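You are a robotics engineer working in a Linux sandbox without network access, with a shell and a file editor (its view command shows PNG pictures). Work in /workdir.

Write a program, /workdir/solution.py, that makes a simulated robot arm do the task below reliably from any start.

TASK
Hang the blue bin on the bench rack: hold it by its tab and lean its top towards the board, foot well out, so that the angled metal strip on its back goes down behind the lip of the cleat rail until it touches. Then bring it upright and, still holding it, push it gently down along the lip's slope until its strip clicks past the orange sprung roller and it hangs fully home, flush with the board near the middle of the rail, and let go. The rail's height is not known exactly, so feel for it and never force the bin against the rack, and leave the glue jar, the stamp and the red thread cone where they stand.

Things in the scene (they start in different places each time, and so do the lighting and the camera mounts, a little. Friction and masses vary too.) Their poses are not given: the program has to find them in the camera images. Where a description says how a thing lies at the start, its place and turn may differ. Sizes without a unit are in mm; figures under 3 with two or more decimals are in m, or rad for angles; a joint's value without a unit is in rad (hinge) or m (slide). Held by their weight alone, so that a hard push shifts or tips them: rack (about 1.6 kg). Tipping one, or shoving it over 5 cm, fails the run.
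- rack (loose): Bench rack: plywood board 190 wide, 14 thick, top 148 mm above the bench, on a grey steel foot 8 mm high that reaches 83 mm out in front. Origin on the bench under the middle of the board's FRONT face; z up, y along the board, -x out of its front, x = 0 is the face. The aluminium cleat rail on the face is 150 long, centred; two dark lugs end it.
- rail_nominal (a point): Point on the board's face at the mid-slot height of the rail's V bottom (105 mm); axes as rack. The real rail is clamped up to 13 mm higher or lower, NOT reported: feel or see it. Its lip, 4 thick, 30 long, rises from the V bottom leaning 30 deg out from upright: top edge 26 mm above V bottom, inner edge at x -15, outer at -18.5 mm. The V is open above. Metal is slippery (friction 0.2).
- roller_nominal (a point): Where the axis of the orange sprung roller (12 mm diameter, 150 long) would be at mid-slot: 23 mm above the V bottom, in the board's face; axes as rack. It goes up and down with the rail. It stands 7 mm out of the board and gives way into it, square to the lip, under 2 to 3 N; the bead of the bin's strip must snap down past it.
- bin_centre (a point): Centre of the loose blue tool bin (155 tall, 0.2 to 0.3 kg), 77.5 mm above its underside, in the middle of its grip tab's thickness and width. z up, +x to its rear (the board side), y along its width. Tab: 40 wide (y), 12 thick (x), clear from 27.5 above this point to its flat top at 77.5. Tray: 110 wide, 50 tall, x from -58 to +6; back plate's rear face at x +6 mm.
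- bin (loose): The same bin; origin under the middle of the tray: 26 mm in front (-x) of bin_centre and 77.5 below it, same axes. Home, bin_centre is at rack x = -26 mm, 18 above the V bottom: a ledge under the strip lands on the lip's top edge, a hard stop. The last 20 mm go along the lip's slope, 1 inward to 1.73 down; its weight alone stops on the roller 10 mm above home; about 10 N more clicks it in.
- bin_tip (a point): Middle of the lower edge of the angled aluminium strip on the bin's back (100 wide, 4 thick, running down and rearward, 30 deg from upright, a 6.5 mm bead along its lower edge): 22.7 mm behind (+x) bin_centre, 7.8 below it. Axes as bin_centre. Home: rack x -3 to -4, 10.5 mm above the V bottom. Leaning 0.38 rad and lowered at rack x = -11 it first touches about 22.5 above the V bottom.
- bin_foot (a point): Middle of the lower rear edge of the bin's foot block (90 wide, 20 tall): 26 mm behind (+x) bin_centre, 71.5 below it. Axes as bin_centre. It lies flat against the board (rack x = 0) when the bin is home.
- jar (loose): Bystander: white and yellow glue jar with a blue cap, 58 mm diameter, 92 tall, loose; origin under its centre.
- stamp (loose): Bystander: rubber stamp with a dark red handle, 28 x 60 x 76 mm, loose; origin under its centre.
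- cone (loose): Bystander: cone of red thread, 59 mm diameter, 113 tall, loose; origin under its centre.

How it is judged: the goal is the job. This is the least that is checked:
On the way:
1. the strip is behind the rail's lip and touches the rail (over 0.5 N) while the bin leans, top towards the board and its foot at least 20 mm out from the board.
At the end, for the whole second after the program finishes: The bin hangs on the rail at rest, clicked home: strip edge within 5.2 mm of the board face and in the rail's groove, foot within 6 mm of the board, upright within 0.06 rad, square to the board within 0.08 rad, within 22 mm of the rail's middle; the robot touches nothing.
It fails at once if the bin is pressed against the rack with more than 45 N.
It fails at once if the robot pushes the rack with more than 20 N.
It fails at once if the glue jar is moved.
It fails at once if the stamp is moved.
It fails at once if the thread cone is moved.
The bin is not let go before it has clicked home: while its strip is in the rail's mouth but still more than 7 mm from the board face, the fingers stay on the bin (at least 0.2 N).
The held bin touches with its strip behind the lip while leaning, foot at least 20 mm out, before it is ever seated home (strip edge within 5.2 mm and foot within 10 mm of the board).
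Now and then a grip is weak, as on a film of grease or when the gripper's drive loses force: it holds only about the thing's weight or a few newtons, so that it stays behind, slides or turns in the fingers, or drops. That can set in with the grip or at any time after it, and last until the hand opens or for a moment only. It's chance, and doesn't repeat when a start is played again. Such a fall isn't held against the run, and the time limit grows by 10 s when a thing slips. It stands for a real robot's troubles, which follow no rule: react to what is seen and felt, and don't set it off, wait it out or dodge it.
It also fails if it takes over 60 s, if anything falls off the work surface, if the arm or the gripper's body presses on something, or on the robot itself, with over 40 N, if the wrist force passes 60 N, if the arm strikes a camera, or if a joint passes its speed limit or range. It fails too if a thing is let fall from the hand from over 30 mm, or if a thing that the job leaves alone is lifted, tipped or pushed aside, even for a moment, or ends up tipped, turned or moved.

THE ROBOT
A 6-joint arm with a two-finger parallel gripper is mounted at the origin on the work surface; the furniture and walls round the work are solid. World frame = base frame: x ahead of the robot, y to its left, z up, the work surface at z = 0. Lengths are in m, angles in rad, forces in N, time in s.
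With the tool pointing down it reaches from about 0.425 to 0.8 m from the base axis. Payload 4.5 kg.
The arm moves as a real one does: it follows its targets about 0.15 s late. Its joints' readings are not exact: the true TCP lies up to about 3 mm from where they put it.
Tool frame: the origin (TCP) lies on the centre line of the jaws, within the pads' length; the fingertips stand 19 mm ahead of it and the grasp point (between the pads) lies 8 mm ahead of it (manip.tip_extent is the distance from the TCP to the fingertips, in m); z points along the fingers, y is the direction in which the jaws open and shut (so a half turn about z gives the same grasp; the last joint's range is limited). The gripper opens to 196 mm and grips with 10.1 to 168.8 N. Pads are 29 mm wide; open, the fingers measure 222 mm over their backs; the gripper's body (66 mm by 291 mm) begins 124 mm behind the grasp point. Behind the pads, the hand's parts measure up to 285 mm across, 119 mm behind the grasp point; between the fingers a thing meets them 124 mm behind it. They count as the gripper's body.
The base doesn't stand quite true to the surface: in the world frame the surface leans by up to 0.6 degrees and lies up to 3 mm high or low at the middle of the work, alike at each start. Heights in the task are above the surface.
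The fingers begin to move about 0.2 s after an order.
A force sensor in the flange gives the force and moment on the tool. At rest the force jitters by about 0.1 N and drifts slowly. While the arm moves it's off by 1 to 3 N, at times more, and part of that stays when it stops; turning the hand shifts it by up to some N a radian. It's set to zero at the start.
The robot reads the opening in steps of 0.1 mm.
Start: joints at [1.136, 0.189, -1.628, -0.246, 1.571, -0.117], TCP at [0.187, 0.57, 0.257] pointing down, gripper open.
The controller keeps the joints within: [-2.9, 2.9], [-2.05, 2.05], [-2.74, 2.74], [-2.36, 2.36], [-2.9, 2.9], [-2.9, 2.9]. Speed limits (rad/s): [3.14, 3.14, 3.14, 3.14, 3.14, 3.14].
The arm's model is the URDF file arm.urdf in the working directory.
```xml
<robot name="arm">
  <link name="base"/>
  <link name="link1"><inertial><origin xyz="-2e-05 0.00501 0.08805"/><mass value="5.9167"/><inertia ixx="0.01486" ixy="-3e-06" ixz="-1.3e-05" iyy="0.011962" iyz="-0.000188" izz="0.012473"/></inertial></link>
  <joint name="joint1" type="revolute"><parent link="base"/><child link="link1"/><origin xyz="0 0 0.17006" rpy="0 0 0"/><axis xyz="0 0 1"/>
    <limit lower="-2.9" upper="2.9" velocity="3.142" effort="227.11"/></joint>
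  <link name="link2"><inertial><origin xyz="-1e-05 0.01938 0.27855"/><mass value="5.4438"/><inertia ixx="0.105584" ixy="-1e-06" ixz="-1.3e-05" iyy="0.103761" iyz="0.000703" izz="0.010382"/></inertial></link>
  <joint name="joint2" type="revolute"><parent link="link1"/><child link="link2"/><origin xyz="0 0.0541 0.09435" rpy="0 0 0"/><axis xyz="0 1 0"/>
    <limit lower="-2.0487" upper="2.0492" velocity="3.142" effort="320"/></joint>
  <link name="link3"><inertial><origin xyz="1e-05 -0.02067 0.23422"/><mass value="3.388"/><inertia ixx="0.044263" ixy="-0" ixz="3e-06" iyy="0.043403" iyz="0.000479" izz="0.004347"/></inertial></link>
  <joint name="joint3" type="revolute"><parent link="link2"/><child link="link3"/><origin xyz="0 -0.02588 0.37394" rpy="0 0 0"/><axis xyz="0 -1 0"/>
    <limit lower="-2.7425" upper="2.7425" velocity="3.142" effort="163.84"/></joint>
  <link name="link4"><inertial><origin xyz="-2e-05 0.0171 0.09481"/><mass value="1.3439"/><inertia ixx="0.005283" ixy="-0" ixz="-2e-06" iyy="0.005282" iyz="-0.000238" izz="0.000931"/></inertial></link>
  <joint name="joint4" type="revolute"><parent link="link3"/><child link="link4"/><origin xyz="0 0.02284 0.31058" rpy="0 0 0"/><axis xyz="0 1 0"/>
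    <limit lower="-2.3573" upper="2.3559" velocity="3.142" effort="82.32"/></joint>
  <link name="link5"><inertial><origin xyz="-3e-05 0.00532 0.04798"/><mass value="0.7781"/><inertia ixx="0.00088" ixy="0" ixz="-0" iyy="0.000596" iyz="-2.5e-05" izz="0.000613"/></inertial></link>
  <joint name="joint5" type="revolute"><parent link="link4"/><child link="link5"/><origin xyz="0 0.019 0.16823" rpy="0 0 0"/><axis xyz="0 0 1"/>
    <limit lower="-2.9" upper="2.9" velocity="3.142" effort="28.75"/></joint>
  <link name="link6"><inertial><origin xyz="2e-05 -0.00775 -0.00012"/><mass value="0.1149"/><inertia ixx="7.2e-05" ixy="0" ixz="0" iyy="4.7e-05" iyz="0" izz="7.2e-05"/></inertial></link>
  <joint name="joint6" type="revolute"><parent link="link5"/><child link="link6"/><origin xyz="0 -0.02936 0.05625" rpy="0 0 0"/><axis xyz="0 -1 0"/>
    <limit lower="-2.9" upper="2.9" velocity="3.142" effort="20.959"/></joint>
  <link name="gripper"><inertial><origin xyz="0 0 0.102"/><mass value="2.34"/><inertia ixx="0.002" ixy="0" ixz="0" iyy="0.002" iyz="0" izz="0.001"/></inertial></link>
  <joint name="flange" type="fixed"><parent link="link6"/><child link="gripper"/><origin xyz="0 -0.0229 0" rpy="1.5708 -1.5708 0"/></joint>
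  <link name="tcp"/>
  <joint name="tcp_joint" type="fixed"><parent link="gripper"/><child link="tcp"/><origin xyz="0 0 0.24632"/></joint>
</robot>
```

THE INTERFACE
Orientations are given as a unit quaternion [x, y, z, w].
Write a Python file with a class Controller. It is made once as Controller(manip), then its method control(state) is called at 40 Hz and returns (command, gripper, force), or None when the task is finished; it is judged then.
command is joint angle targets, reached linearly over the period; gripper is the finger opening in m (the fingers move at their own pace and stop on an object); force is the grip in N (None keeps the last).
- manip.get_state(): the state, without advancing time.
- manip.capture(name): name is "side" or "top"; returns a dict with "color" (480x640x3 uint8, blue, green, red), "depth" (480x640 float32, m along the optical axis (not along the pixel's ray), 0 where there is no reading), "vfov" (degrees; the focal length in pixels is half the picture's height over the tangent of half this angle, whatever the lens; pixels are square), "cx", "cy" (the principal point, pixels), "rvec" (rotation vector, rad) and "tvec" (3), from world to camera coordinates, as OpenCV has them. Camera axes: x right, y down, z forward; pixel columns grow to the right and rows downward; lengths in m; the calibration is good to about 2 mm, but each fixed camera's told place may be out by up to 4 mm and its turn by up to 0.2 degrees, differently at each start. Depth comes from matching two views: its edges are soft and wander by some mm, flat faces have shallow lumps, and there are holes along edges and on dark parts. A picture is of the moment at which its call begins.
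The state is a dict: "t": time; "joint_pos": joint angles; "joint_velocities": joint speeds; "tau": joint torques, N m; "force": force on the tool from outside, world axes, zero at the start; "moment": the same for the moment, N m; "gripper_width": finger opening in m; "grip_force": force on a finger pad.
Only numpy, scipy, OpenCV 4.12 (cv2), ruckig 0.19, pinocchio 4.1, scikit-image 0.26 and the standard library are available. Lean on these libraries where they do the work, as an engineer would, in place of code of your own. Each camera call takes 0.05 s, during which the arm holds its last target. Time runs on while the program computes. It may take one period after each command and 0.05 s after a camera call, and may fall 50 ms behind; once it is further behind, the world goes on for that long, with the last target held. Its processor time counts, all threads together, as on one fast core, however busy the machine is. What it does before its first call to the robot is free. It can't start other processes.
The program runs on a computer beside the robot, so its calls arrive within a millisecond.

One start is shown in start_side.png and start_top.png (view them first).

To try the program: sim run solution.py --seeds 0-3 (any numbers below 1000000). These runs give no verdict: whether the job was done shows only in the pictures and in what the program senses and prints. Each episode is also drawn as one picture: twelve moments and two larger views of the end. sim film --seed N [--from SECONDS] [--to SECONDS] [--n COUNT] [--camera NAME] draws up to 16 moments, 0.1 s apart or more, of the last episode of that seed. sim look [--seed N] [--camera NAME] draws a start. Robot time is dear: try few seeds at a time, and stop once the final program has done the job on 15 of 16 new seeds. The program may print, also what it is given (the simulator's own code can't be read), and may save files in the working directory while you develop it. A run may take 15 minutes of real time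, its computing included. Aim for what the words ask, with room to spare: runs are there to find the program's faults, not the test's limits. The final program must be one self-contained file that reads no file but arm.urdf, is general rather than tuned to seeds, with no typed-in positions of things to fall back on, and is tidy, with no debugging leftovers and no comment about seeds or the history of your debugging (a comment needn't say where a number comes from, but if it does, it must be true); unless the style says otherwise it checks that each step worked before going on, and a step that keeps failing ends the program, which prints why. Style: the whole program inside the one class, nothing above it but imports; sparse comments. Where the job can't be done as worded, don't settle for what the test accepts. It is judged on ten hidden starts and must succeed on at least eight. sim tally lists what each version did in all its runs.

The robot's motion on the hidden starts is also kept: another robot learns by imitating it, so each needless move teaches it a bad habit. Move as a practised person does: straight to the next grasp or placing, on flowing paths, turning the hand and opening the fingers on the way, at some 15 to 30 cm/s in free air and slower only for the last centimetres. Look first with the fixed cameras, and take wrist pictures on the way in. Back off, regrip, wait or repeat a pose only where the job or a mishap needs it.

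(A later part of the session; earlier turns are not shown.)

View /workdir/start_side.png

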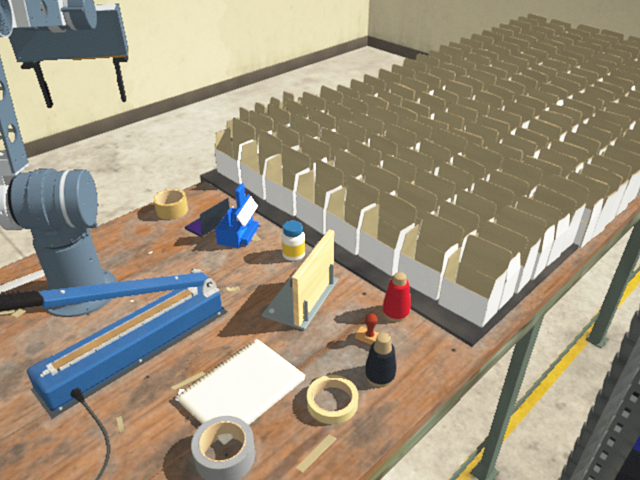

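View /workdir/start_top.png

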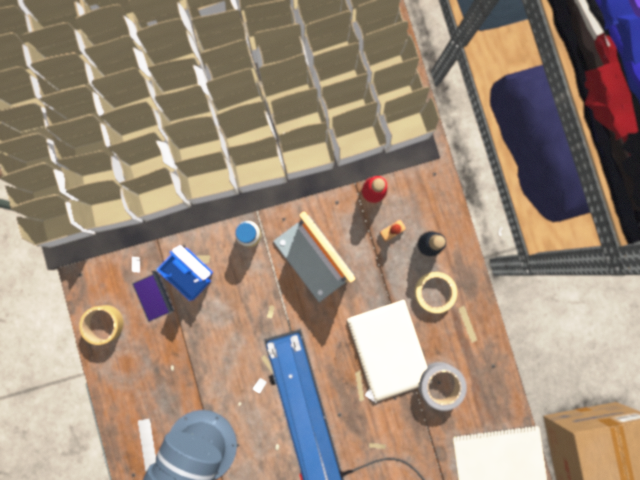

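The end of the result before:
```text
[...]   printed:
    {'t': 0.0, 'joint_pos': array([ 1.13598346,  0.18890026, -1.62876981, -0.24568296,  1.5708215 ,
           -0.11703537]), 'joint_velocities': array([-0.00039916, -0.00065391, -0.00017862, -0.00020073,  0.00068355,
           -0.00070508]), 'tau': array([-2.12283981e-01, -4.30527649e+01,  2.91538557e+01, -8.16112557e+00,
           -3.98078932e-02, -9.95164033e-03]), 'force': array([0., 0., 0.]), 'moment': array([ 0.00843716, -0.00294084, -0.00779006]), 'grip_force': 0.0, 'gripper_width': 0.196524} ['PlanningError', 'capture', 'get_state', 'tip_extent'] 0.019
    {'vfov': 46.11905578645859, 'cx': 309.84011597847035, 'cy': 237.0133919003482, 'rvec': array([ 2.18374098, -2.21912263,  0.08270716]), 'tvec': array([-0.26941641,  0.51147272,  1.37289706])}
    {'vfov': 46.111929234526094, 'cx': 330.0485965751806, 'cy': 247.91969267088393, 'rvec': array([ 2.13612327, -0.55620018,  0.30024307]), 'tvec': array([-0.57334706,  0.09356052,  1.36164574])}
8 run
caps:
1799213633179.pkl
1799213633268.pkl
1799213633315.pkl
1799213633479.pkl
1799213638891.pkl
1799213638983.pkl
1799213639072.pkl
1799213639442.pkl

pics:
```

```bash
cd /workdir; cat > v.py <<'E'
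import pickle,glob,cv2,numpy as np
fs=sorted(glob.glob('caps/*.pkl'))
D=[pickle.load(open(f,'rb')) for f in fs]
for n,(y0,y1,x0,x1) in dict(top=(130,400,80,480),side=(130,400,100,500)).items():
    ims=[d[n]['color'][y0:y1,x0:x1] for d in D]
    cv2.imwrite(f'pics/all_{n}.png',cv2.resize(np.vstack([np.hstack(ims[i:i+2]) for i in range(0,8,2)]),None,fx=1.6,fy=1.6,interpolation=cv2.INTER_CUBIC))
for d in D: print(d['top']['tvec'])
E
python3 v.py
```

View /workdir/pics/all_top.png

View /workdir/pics/all_side.png

```text
[-0.24483835  0.51458522  1.40515877]
[-0.23746369  0.52199383  1.40379676]
[-0.242257    0.53036808  1.37616109]
[-0.25081986  0.50402675  1.38424328]
[-0.24614347  0.52645561  1.39731387]
[-0.2462206   0.54563573  1.36742939]
[-0.2733161   0.50481979  1.40573885]
[-0.26941641  0.51147272  1.37289706]
```

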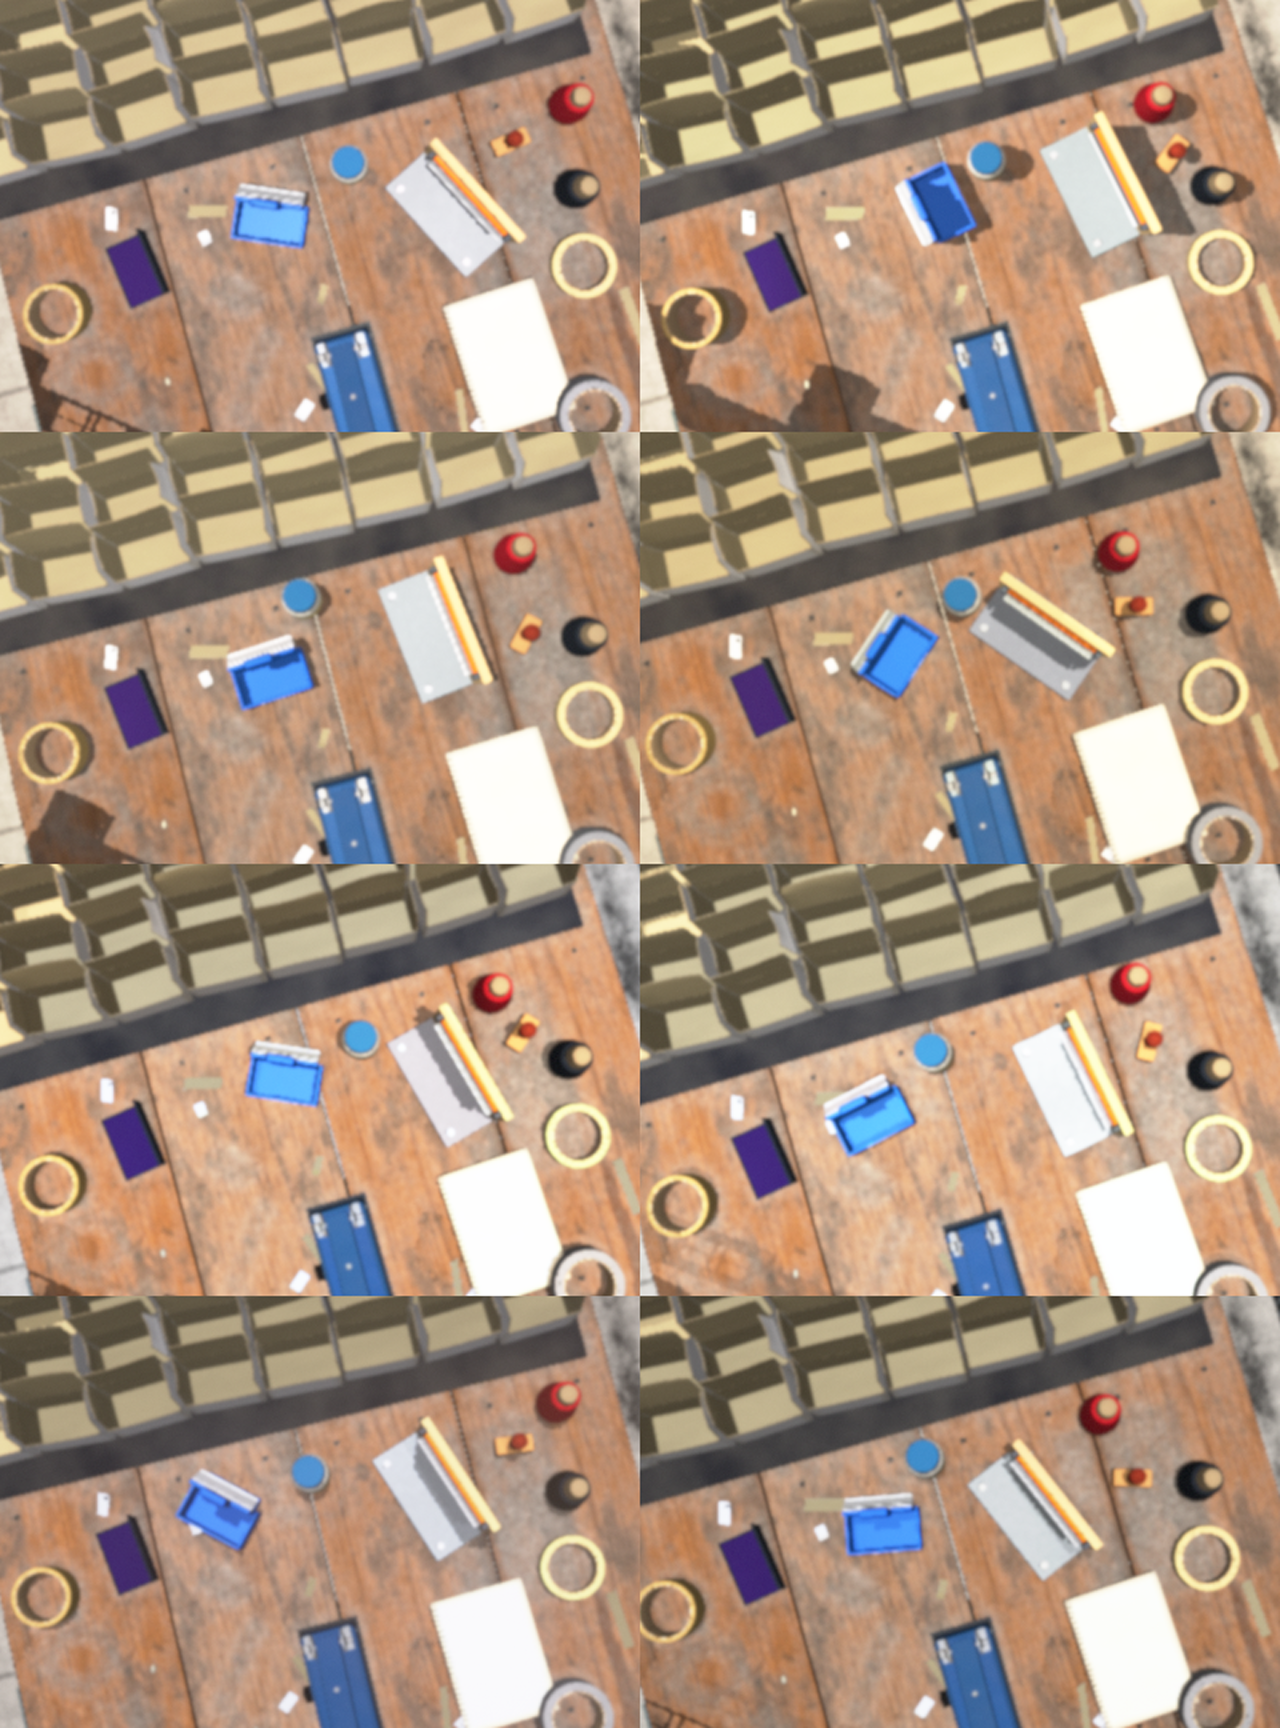

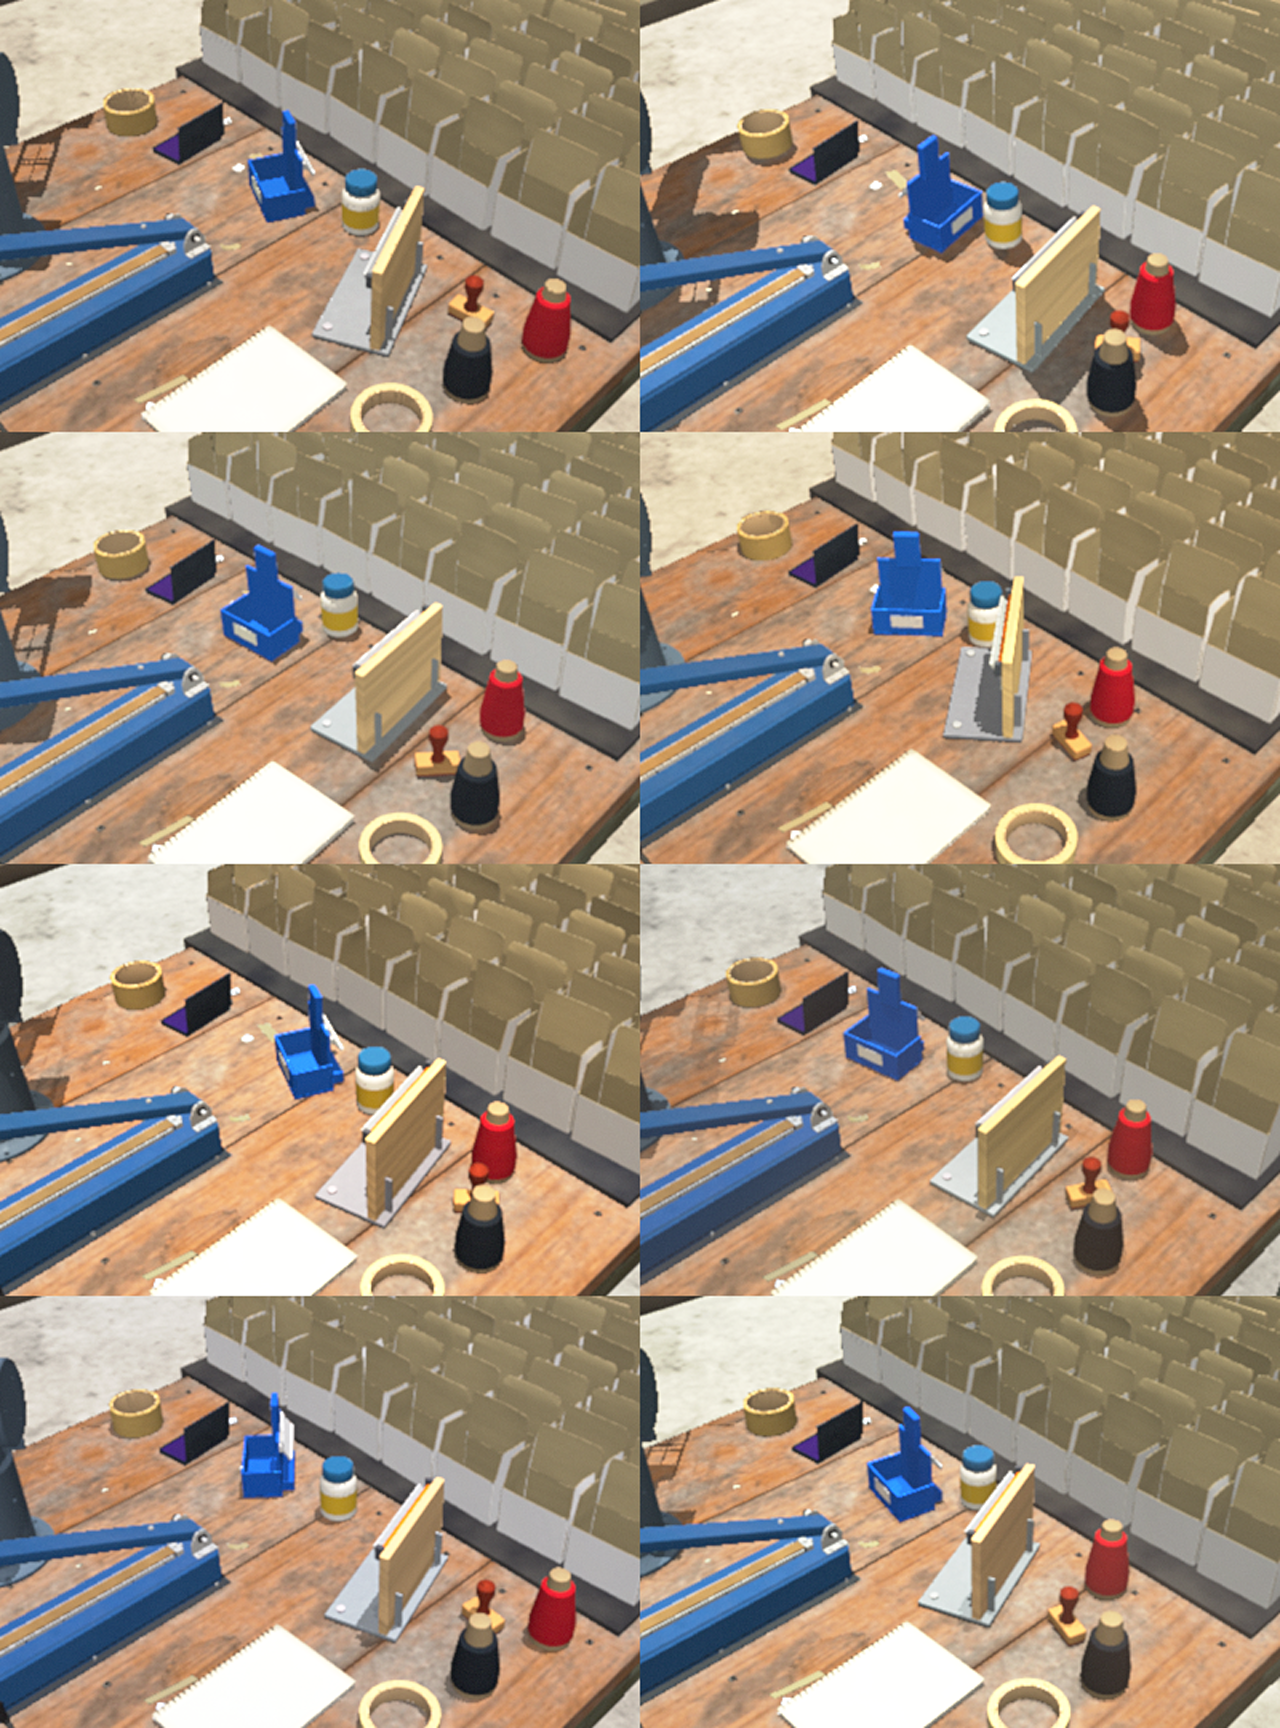

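```bash
cd /workdir; cat > u.py <<'E'
import pickle,glob,cv2,numpy as np
fs=sorted(glob.glob('caps/*.pkl'))
D=[pickle.load(open(f,'rb')) for f in fs]
def cloud(c):
    f=240/np.tan(np.radians(c['vfov'])/2); v,u=np.mgrid[:480,:640]; z=c['depth']
    P=np.stack([(u-c['cx'])/f*z,(v-c['cy'])/f*z,z],-1)
    R=cv2.Rodrigues(c['rvec'])[0]
    return (P-c['tvec'])@R
E
cat > v.py <<'E'
from u import *
for n,(y0,y1,x0,x1) in dict(top=(190,330,190,420),side=(180,350,200,430)).items():
    rows=[]
    for d in D[:4]:
        c=d[n]; P=cloud(c); R=cv2.Rodrigues(c['rvec'])[0]; print(n,-R.T@c['tvec'], np.abs(c['depth']-d[n+'2']['depth'])[y0:y1,x0:x1].mean(), np.median(np.abs(c['depth']-d[n+'2']['depth'])[y0:y1,x0:x1]))
        h=cv2.applyColorMap(np.clip((P[...,2]+.01)/.18*255,0,255).astype(np.uint8),cv2.COLORMAP_TURBO); h[c['depth']==0]=0
        rows.append(np.hstack([c['color'][y0:y1,x0:x1],h[y0:y1,x0:x1]]))
    cv2.imwrite(f'pics/d_{n}.png',cv2.resize(np.vstack(rows),None,fx=3,fy=3,interpolation=cv2.INTER_NEAREST))
E
python3 v.py
```

View /workdir/pics/d_top.png

View /workdir/pics/d_side.png

```text
top [ 0.42677182 -0.26874033  1.4299858 ] 0.046702158 0.0032688975
top [ 0.41130643 -0.26822961  1.43470966] 0.042648654 0.0032823086
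top [ 0.42444897 -0.25001447  1.41107546] 0.049911596 0.0032090545
top [ 0.42668767 -0.26143496  1.40807401] 0.042807337 0.0032650232
side [-0.03011932 -1.17920815  0.89489571] 0.051135343 0.0034775138
side [-0.00771206 -1.17588921  0.89849264] 0.06249601 0.003595829
side [-0.02983069 -1.17465385  0.88088999] 0.053775676 0.0034410954
side [-0.0122179  -1.16964956  0.90382955] 0.05220611 0.0033237338
```

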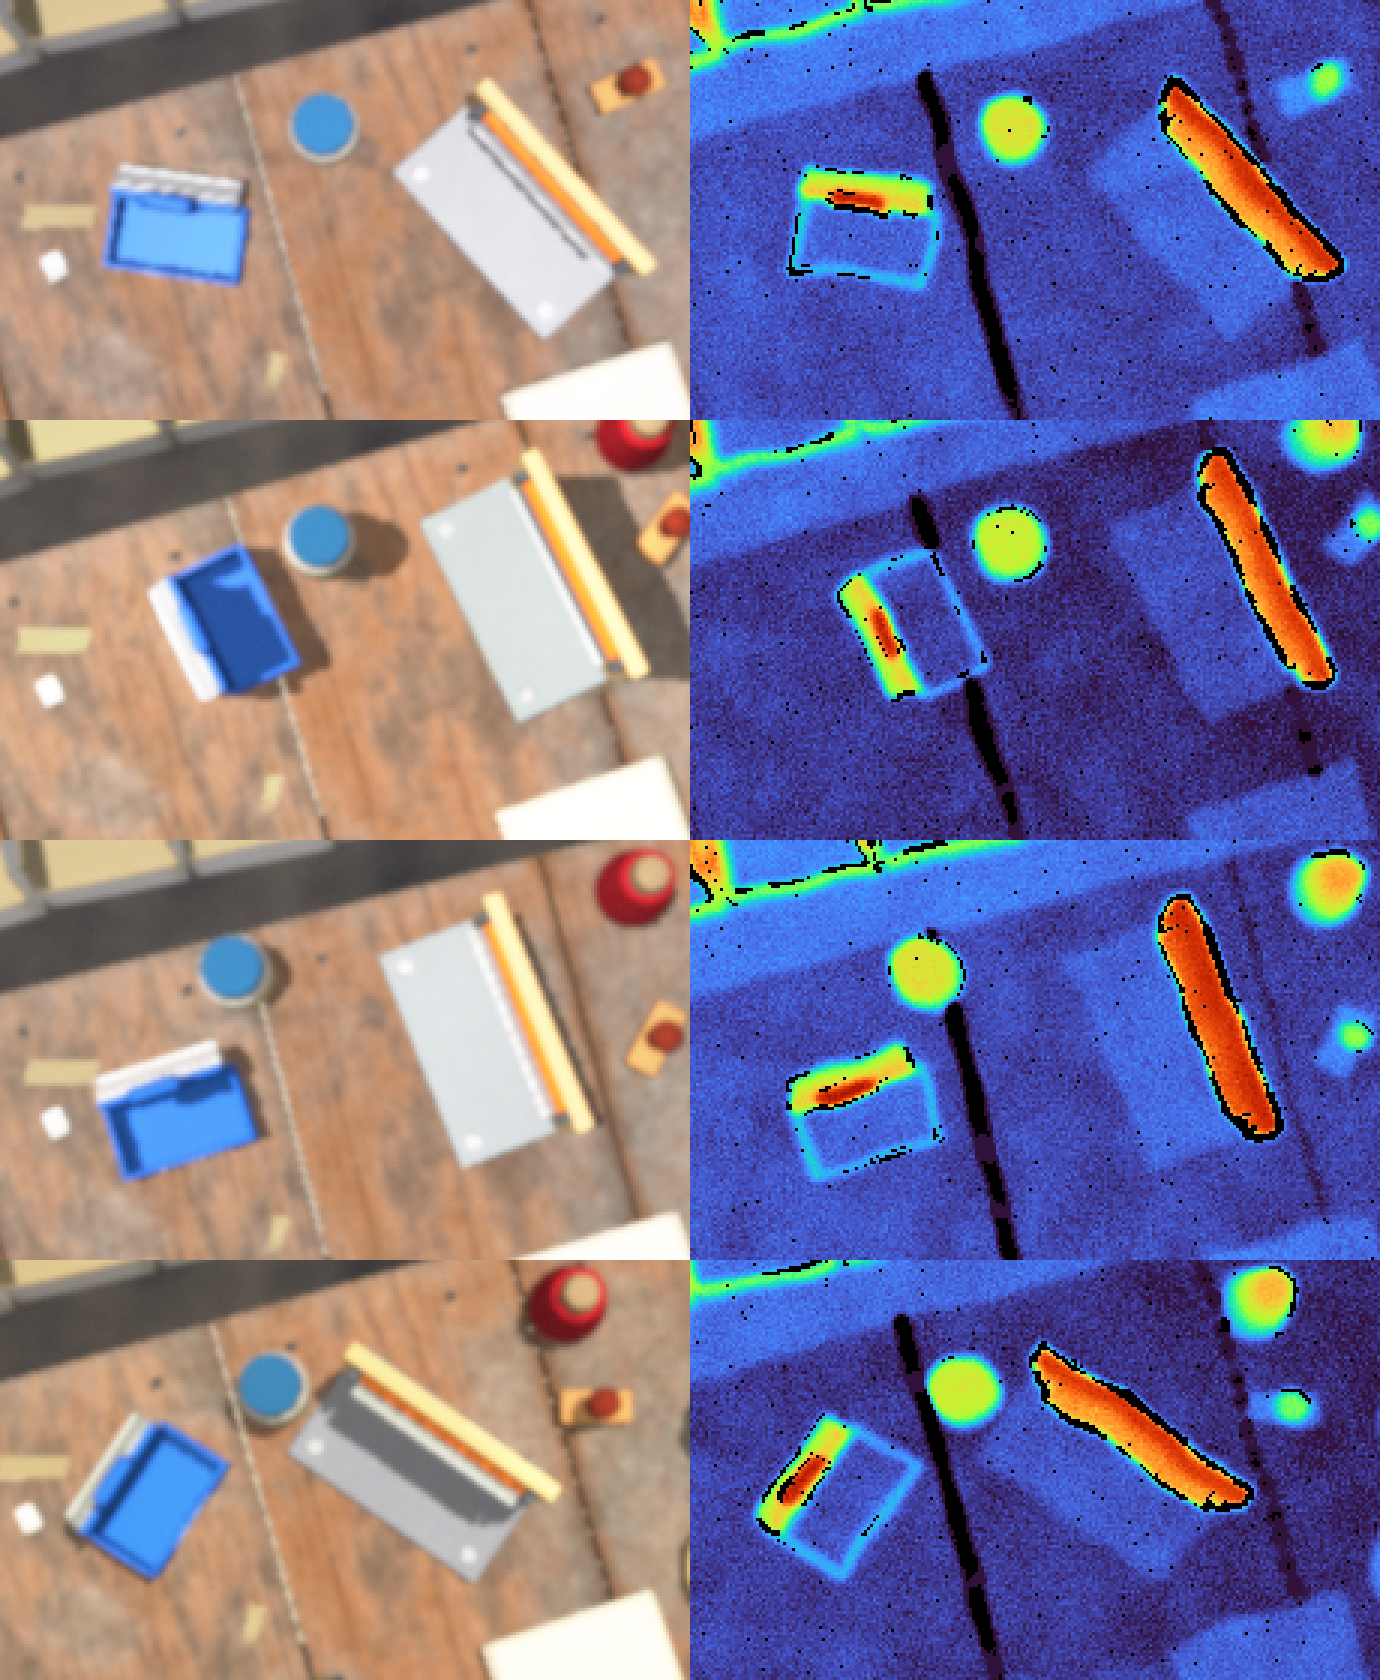

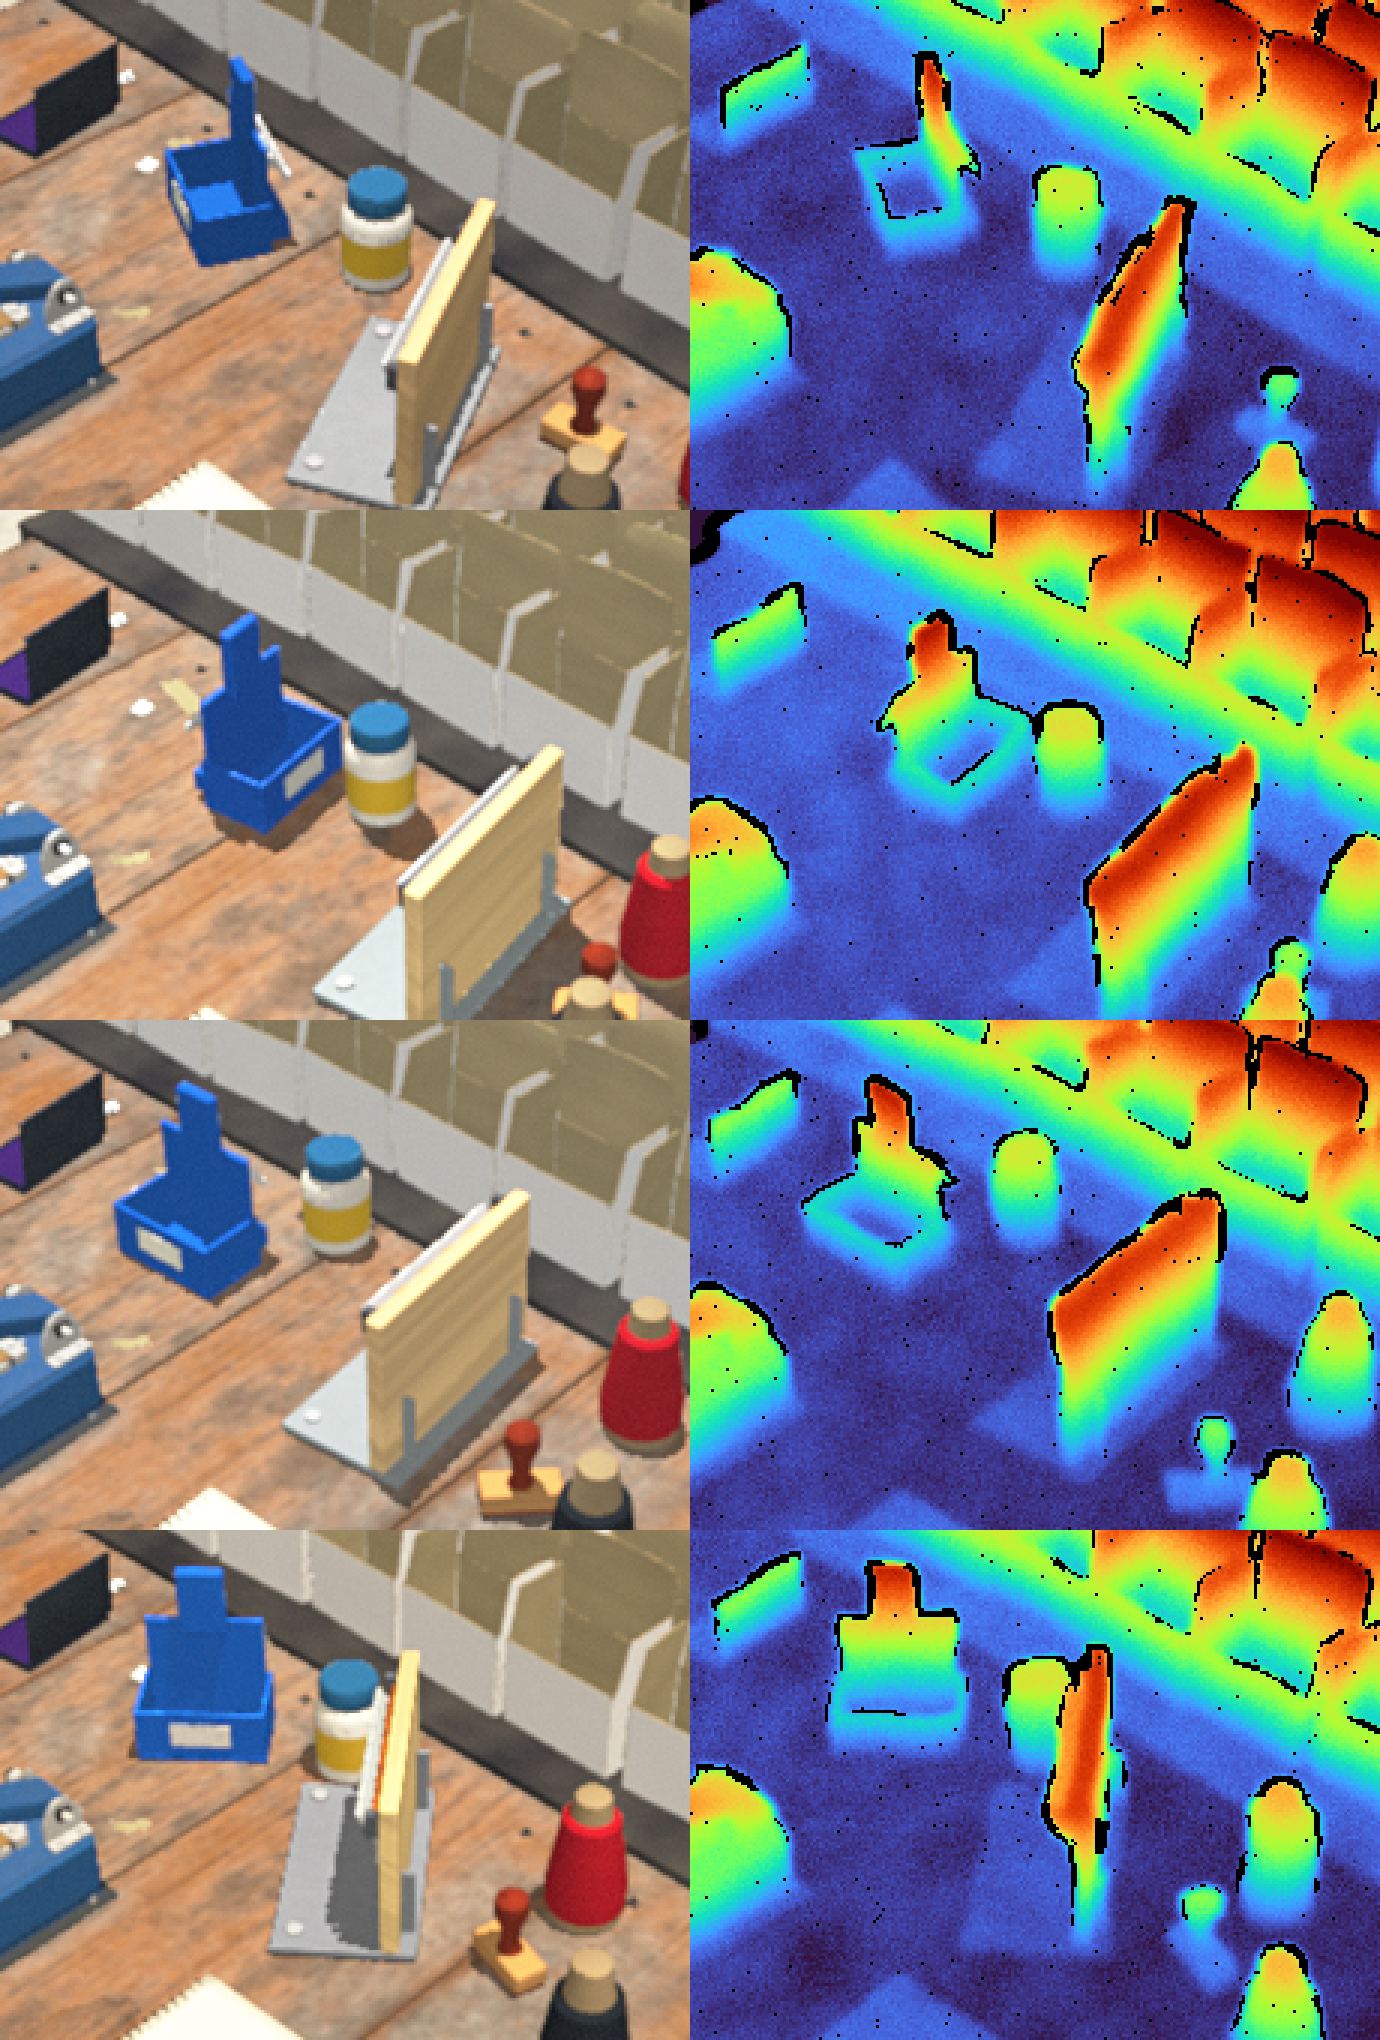

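```bash
cd /workdir; cat > v.py <<'E'
from u import *
d=D[0]
H=np.full((700,500),-1.)
for n in('top','side'):
    P=cloud(d[n])[d[n]['depth']>0]
    i=((0.7-P[:,1])/.002).astype(int); j=(P[:,0]/.002).astype(int)
    k=(i>=0)&(i<700)&(j>=0)&(j<500)
    np.maximum.at(H,(i[k],j[k]),P[k,2])
H=cv2.dilate(H,np.ones((2,2)))
h=cv2.applyColorMap(np.clip((H+.01)/.31*255,0,255).astype(np.uint8),cv2.COLORMAP_TURBO); h[H<-.05]=0
h=np.rot90(h[::-1],1)[:, ::-1].copy()
for a in range(0,700,50): cv2.line(h,(a,0),(a,500),(255,255,255),1); cv2.putText(h,'%.1f'%(0.7-a*.002),(a+2,495),0,.35,(255,255,255))
for a in range(0,500,50): cv2.line(h,(0,a),(700,a),(255,255,255),1); cv2.putText(h,'%.1f'%(1-a*.002),(2,a+12),0,.35,(255,255,255))
cv2.imwrite('pics/map.png',cv2.resize(h,None,fx=1.8,fy=1.8))
ims=[]
for d in D:
    c=d['side']['color']; b=c.astype(int); m=((b[...,0]-b[...,2]>90)&(b[...,0]-b[...,1]>55)); m[:180]=0; m[:,:230]=0; m[270:]=0
    y,x=np.nonzero(m); y=int(np.median(y))-10;x=int(np.median(x))
    ims.append(cv2.resize(c[y-45:y+45,x-40:x+40],None,fx=6,fy=6,interpolation=cv2.INTER_CUBIC))
cv2.imwrite('pics/z.png',np.vstack([np.hstack(ims[:4]),np.hstack(ims[4:])]))
E
python3 v.py; sim look --seed 6 --camera xx
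```

View /workdir/pics/map.png

View /workdir/pics/z.png

```text
refused: cameras: side, top
```

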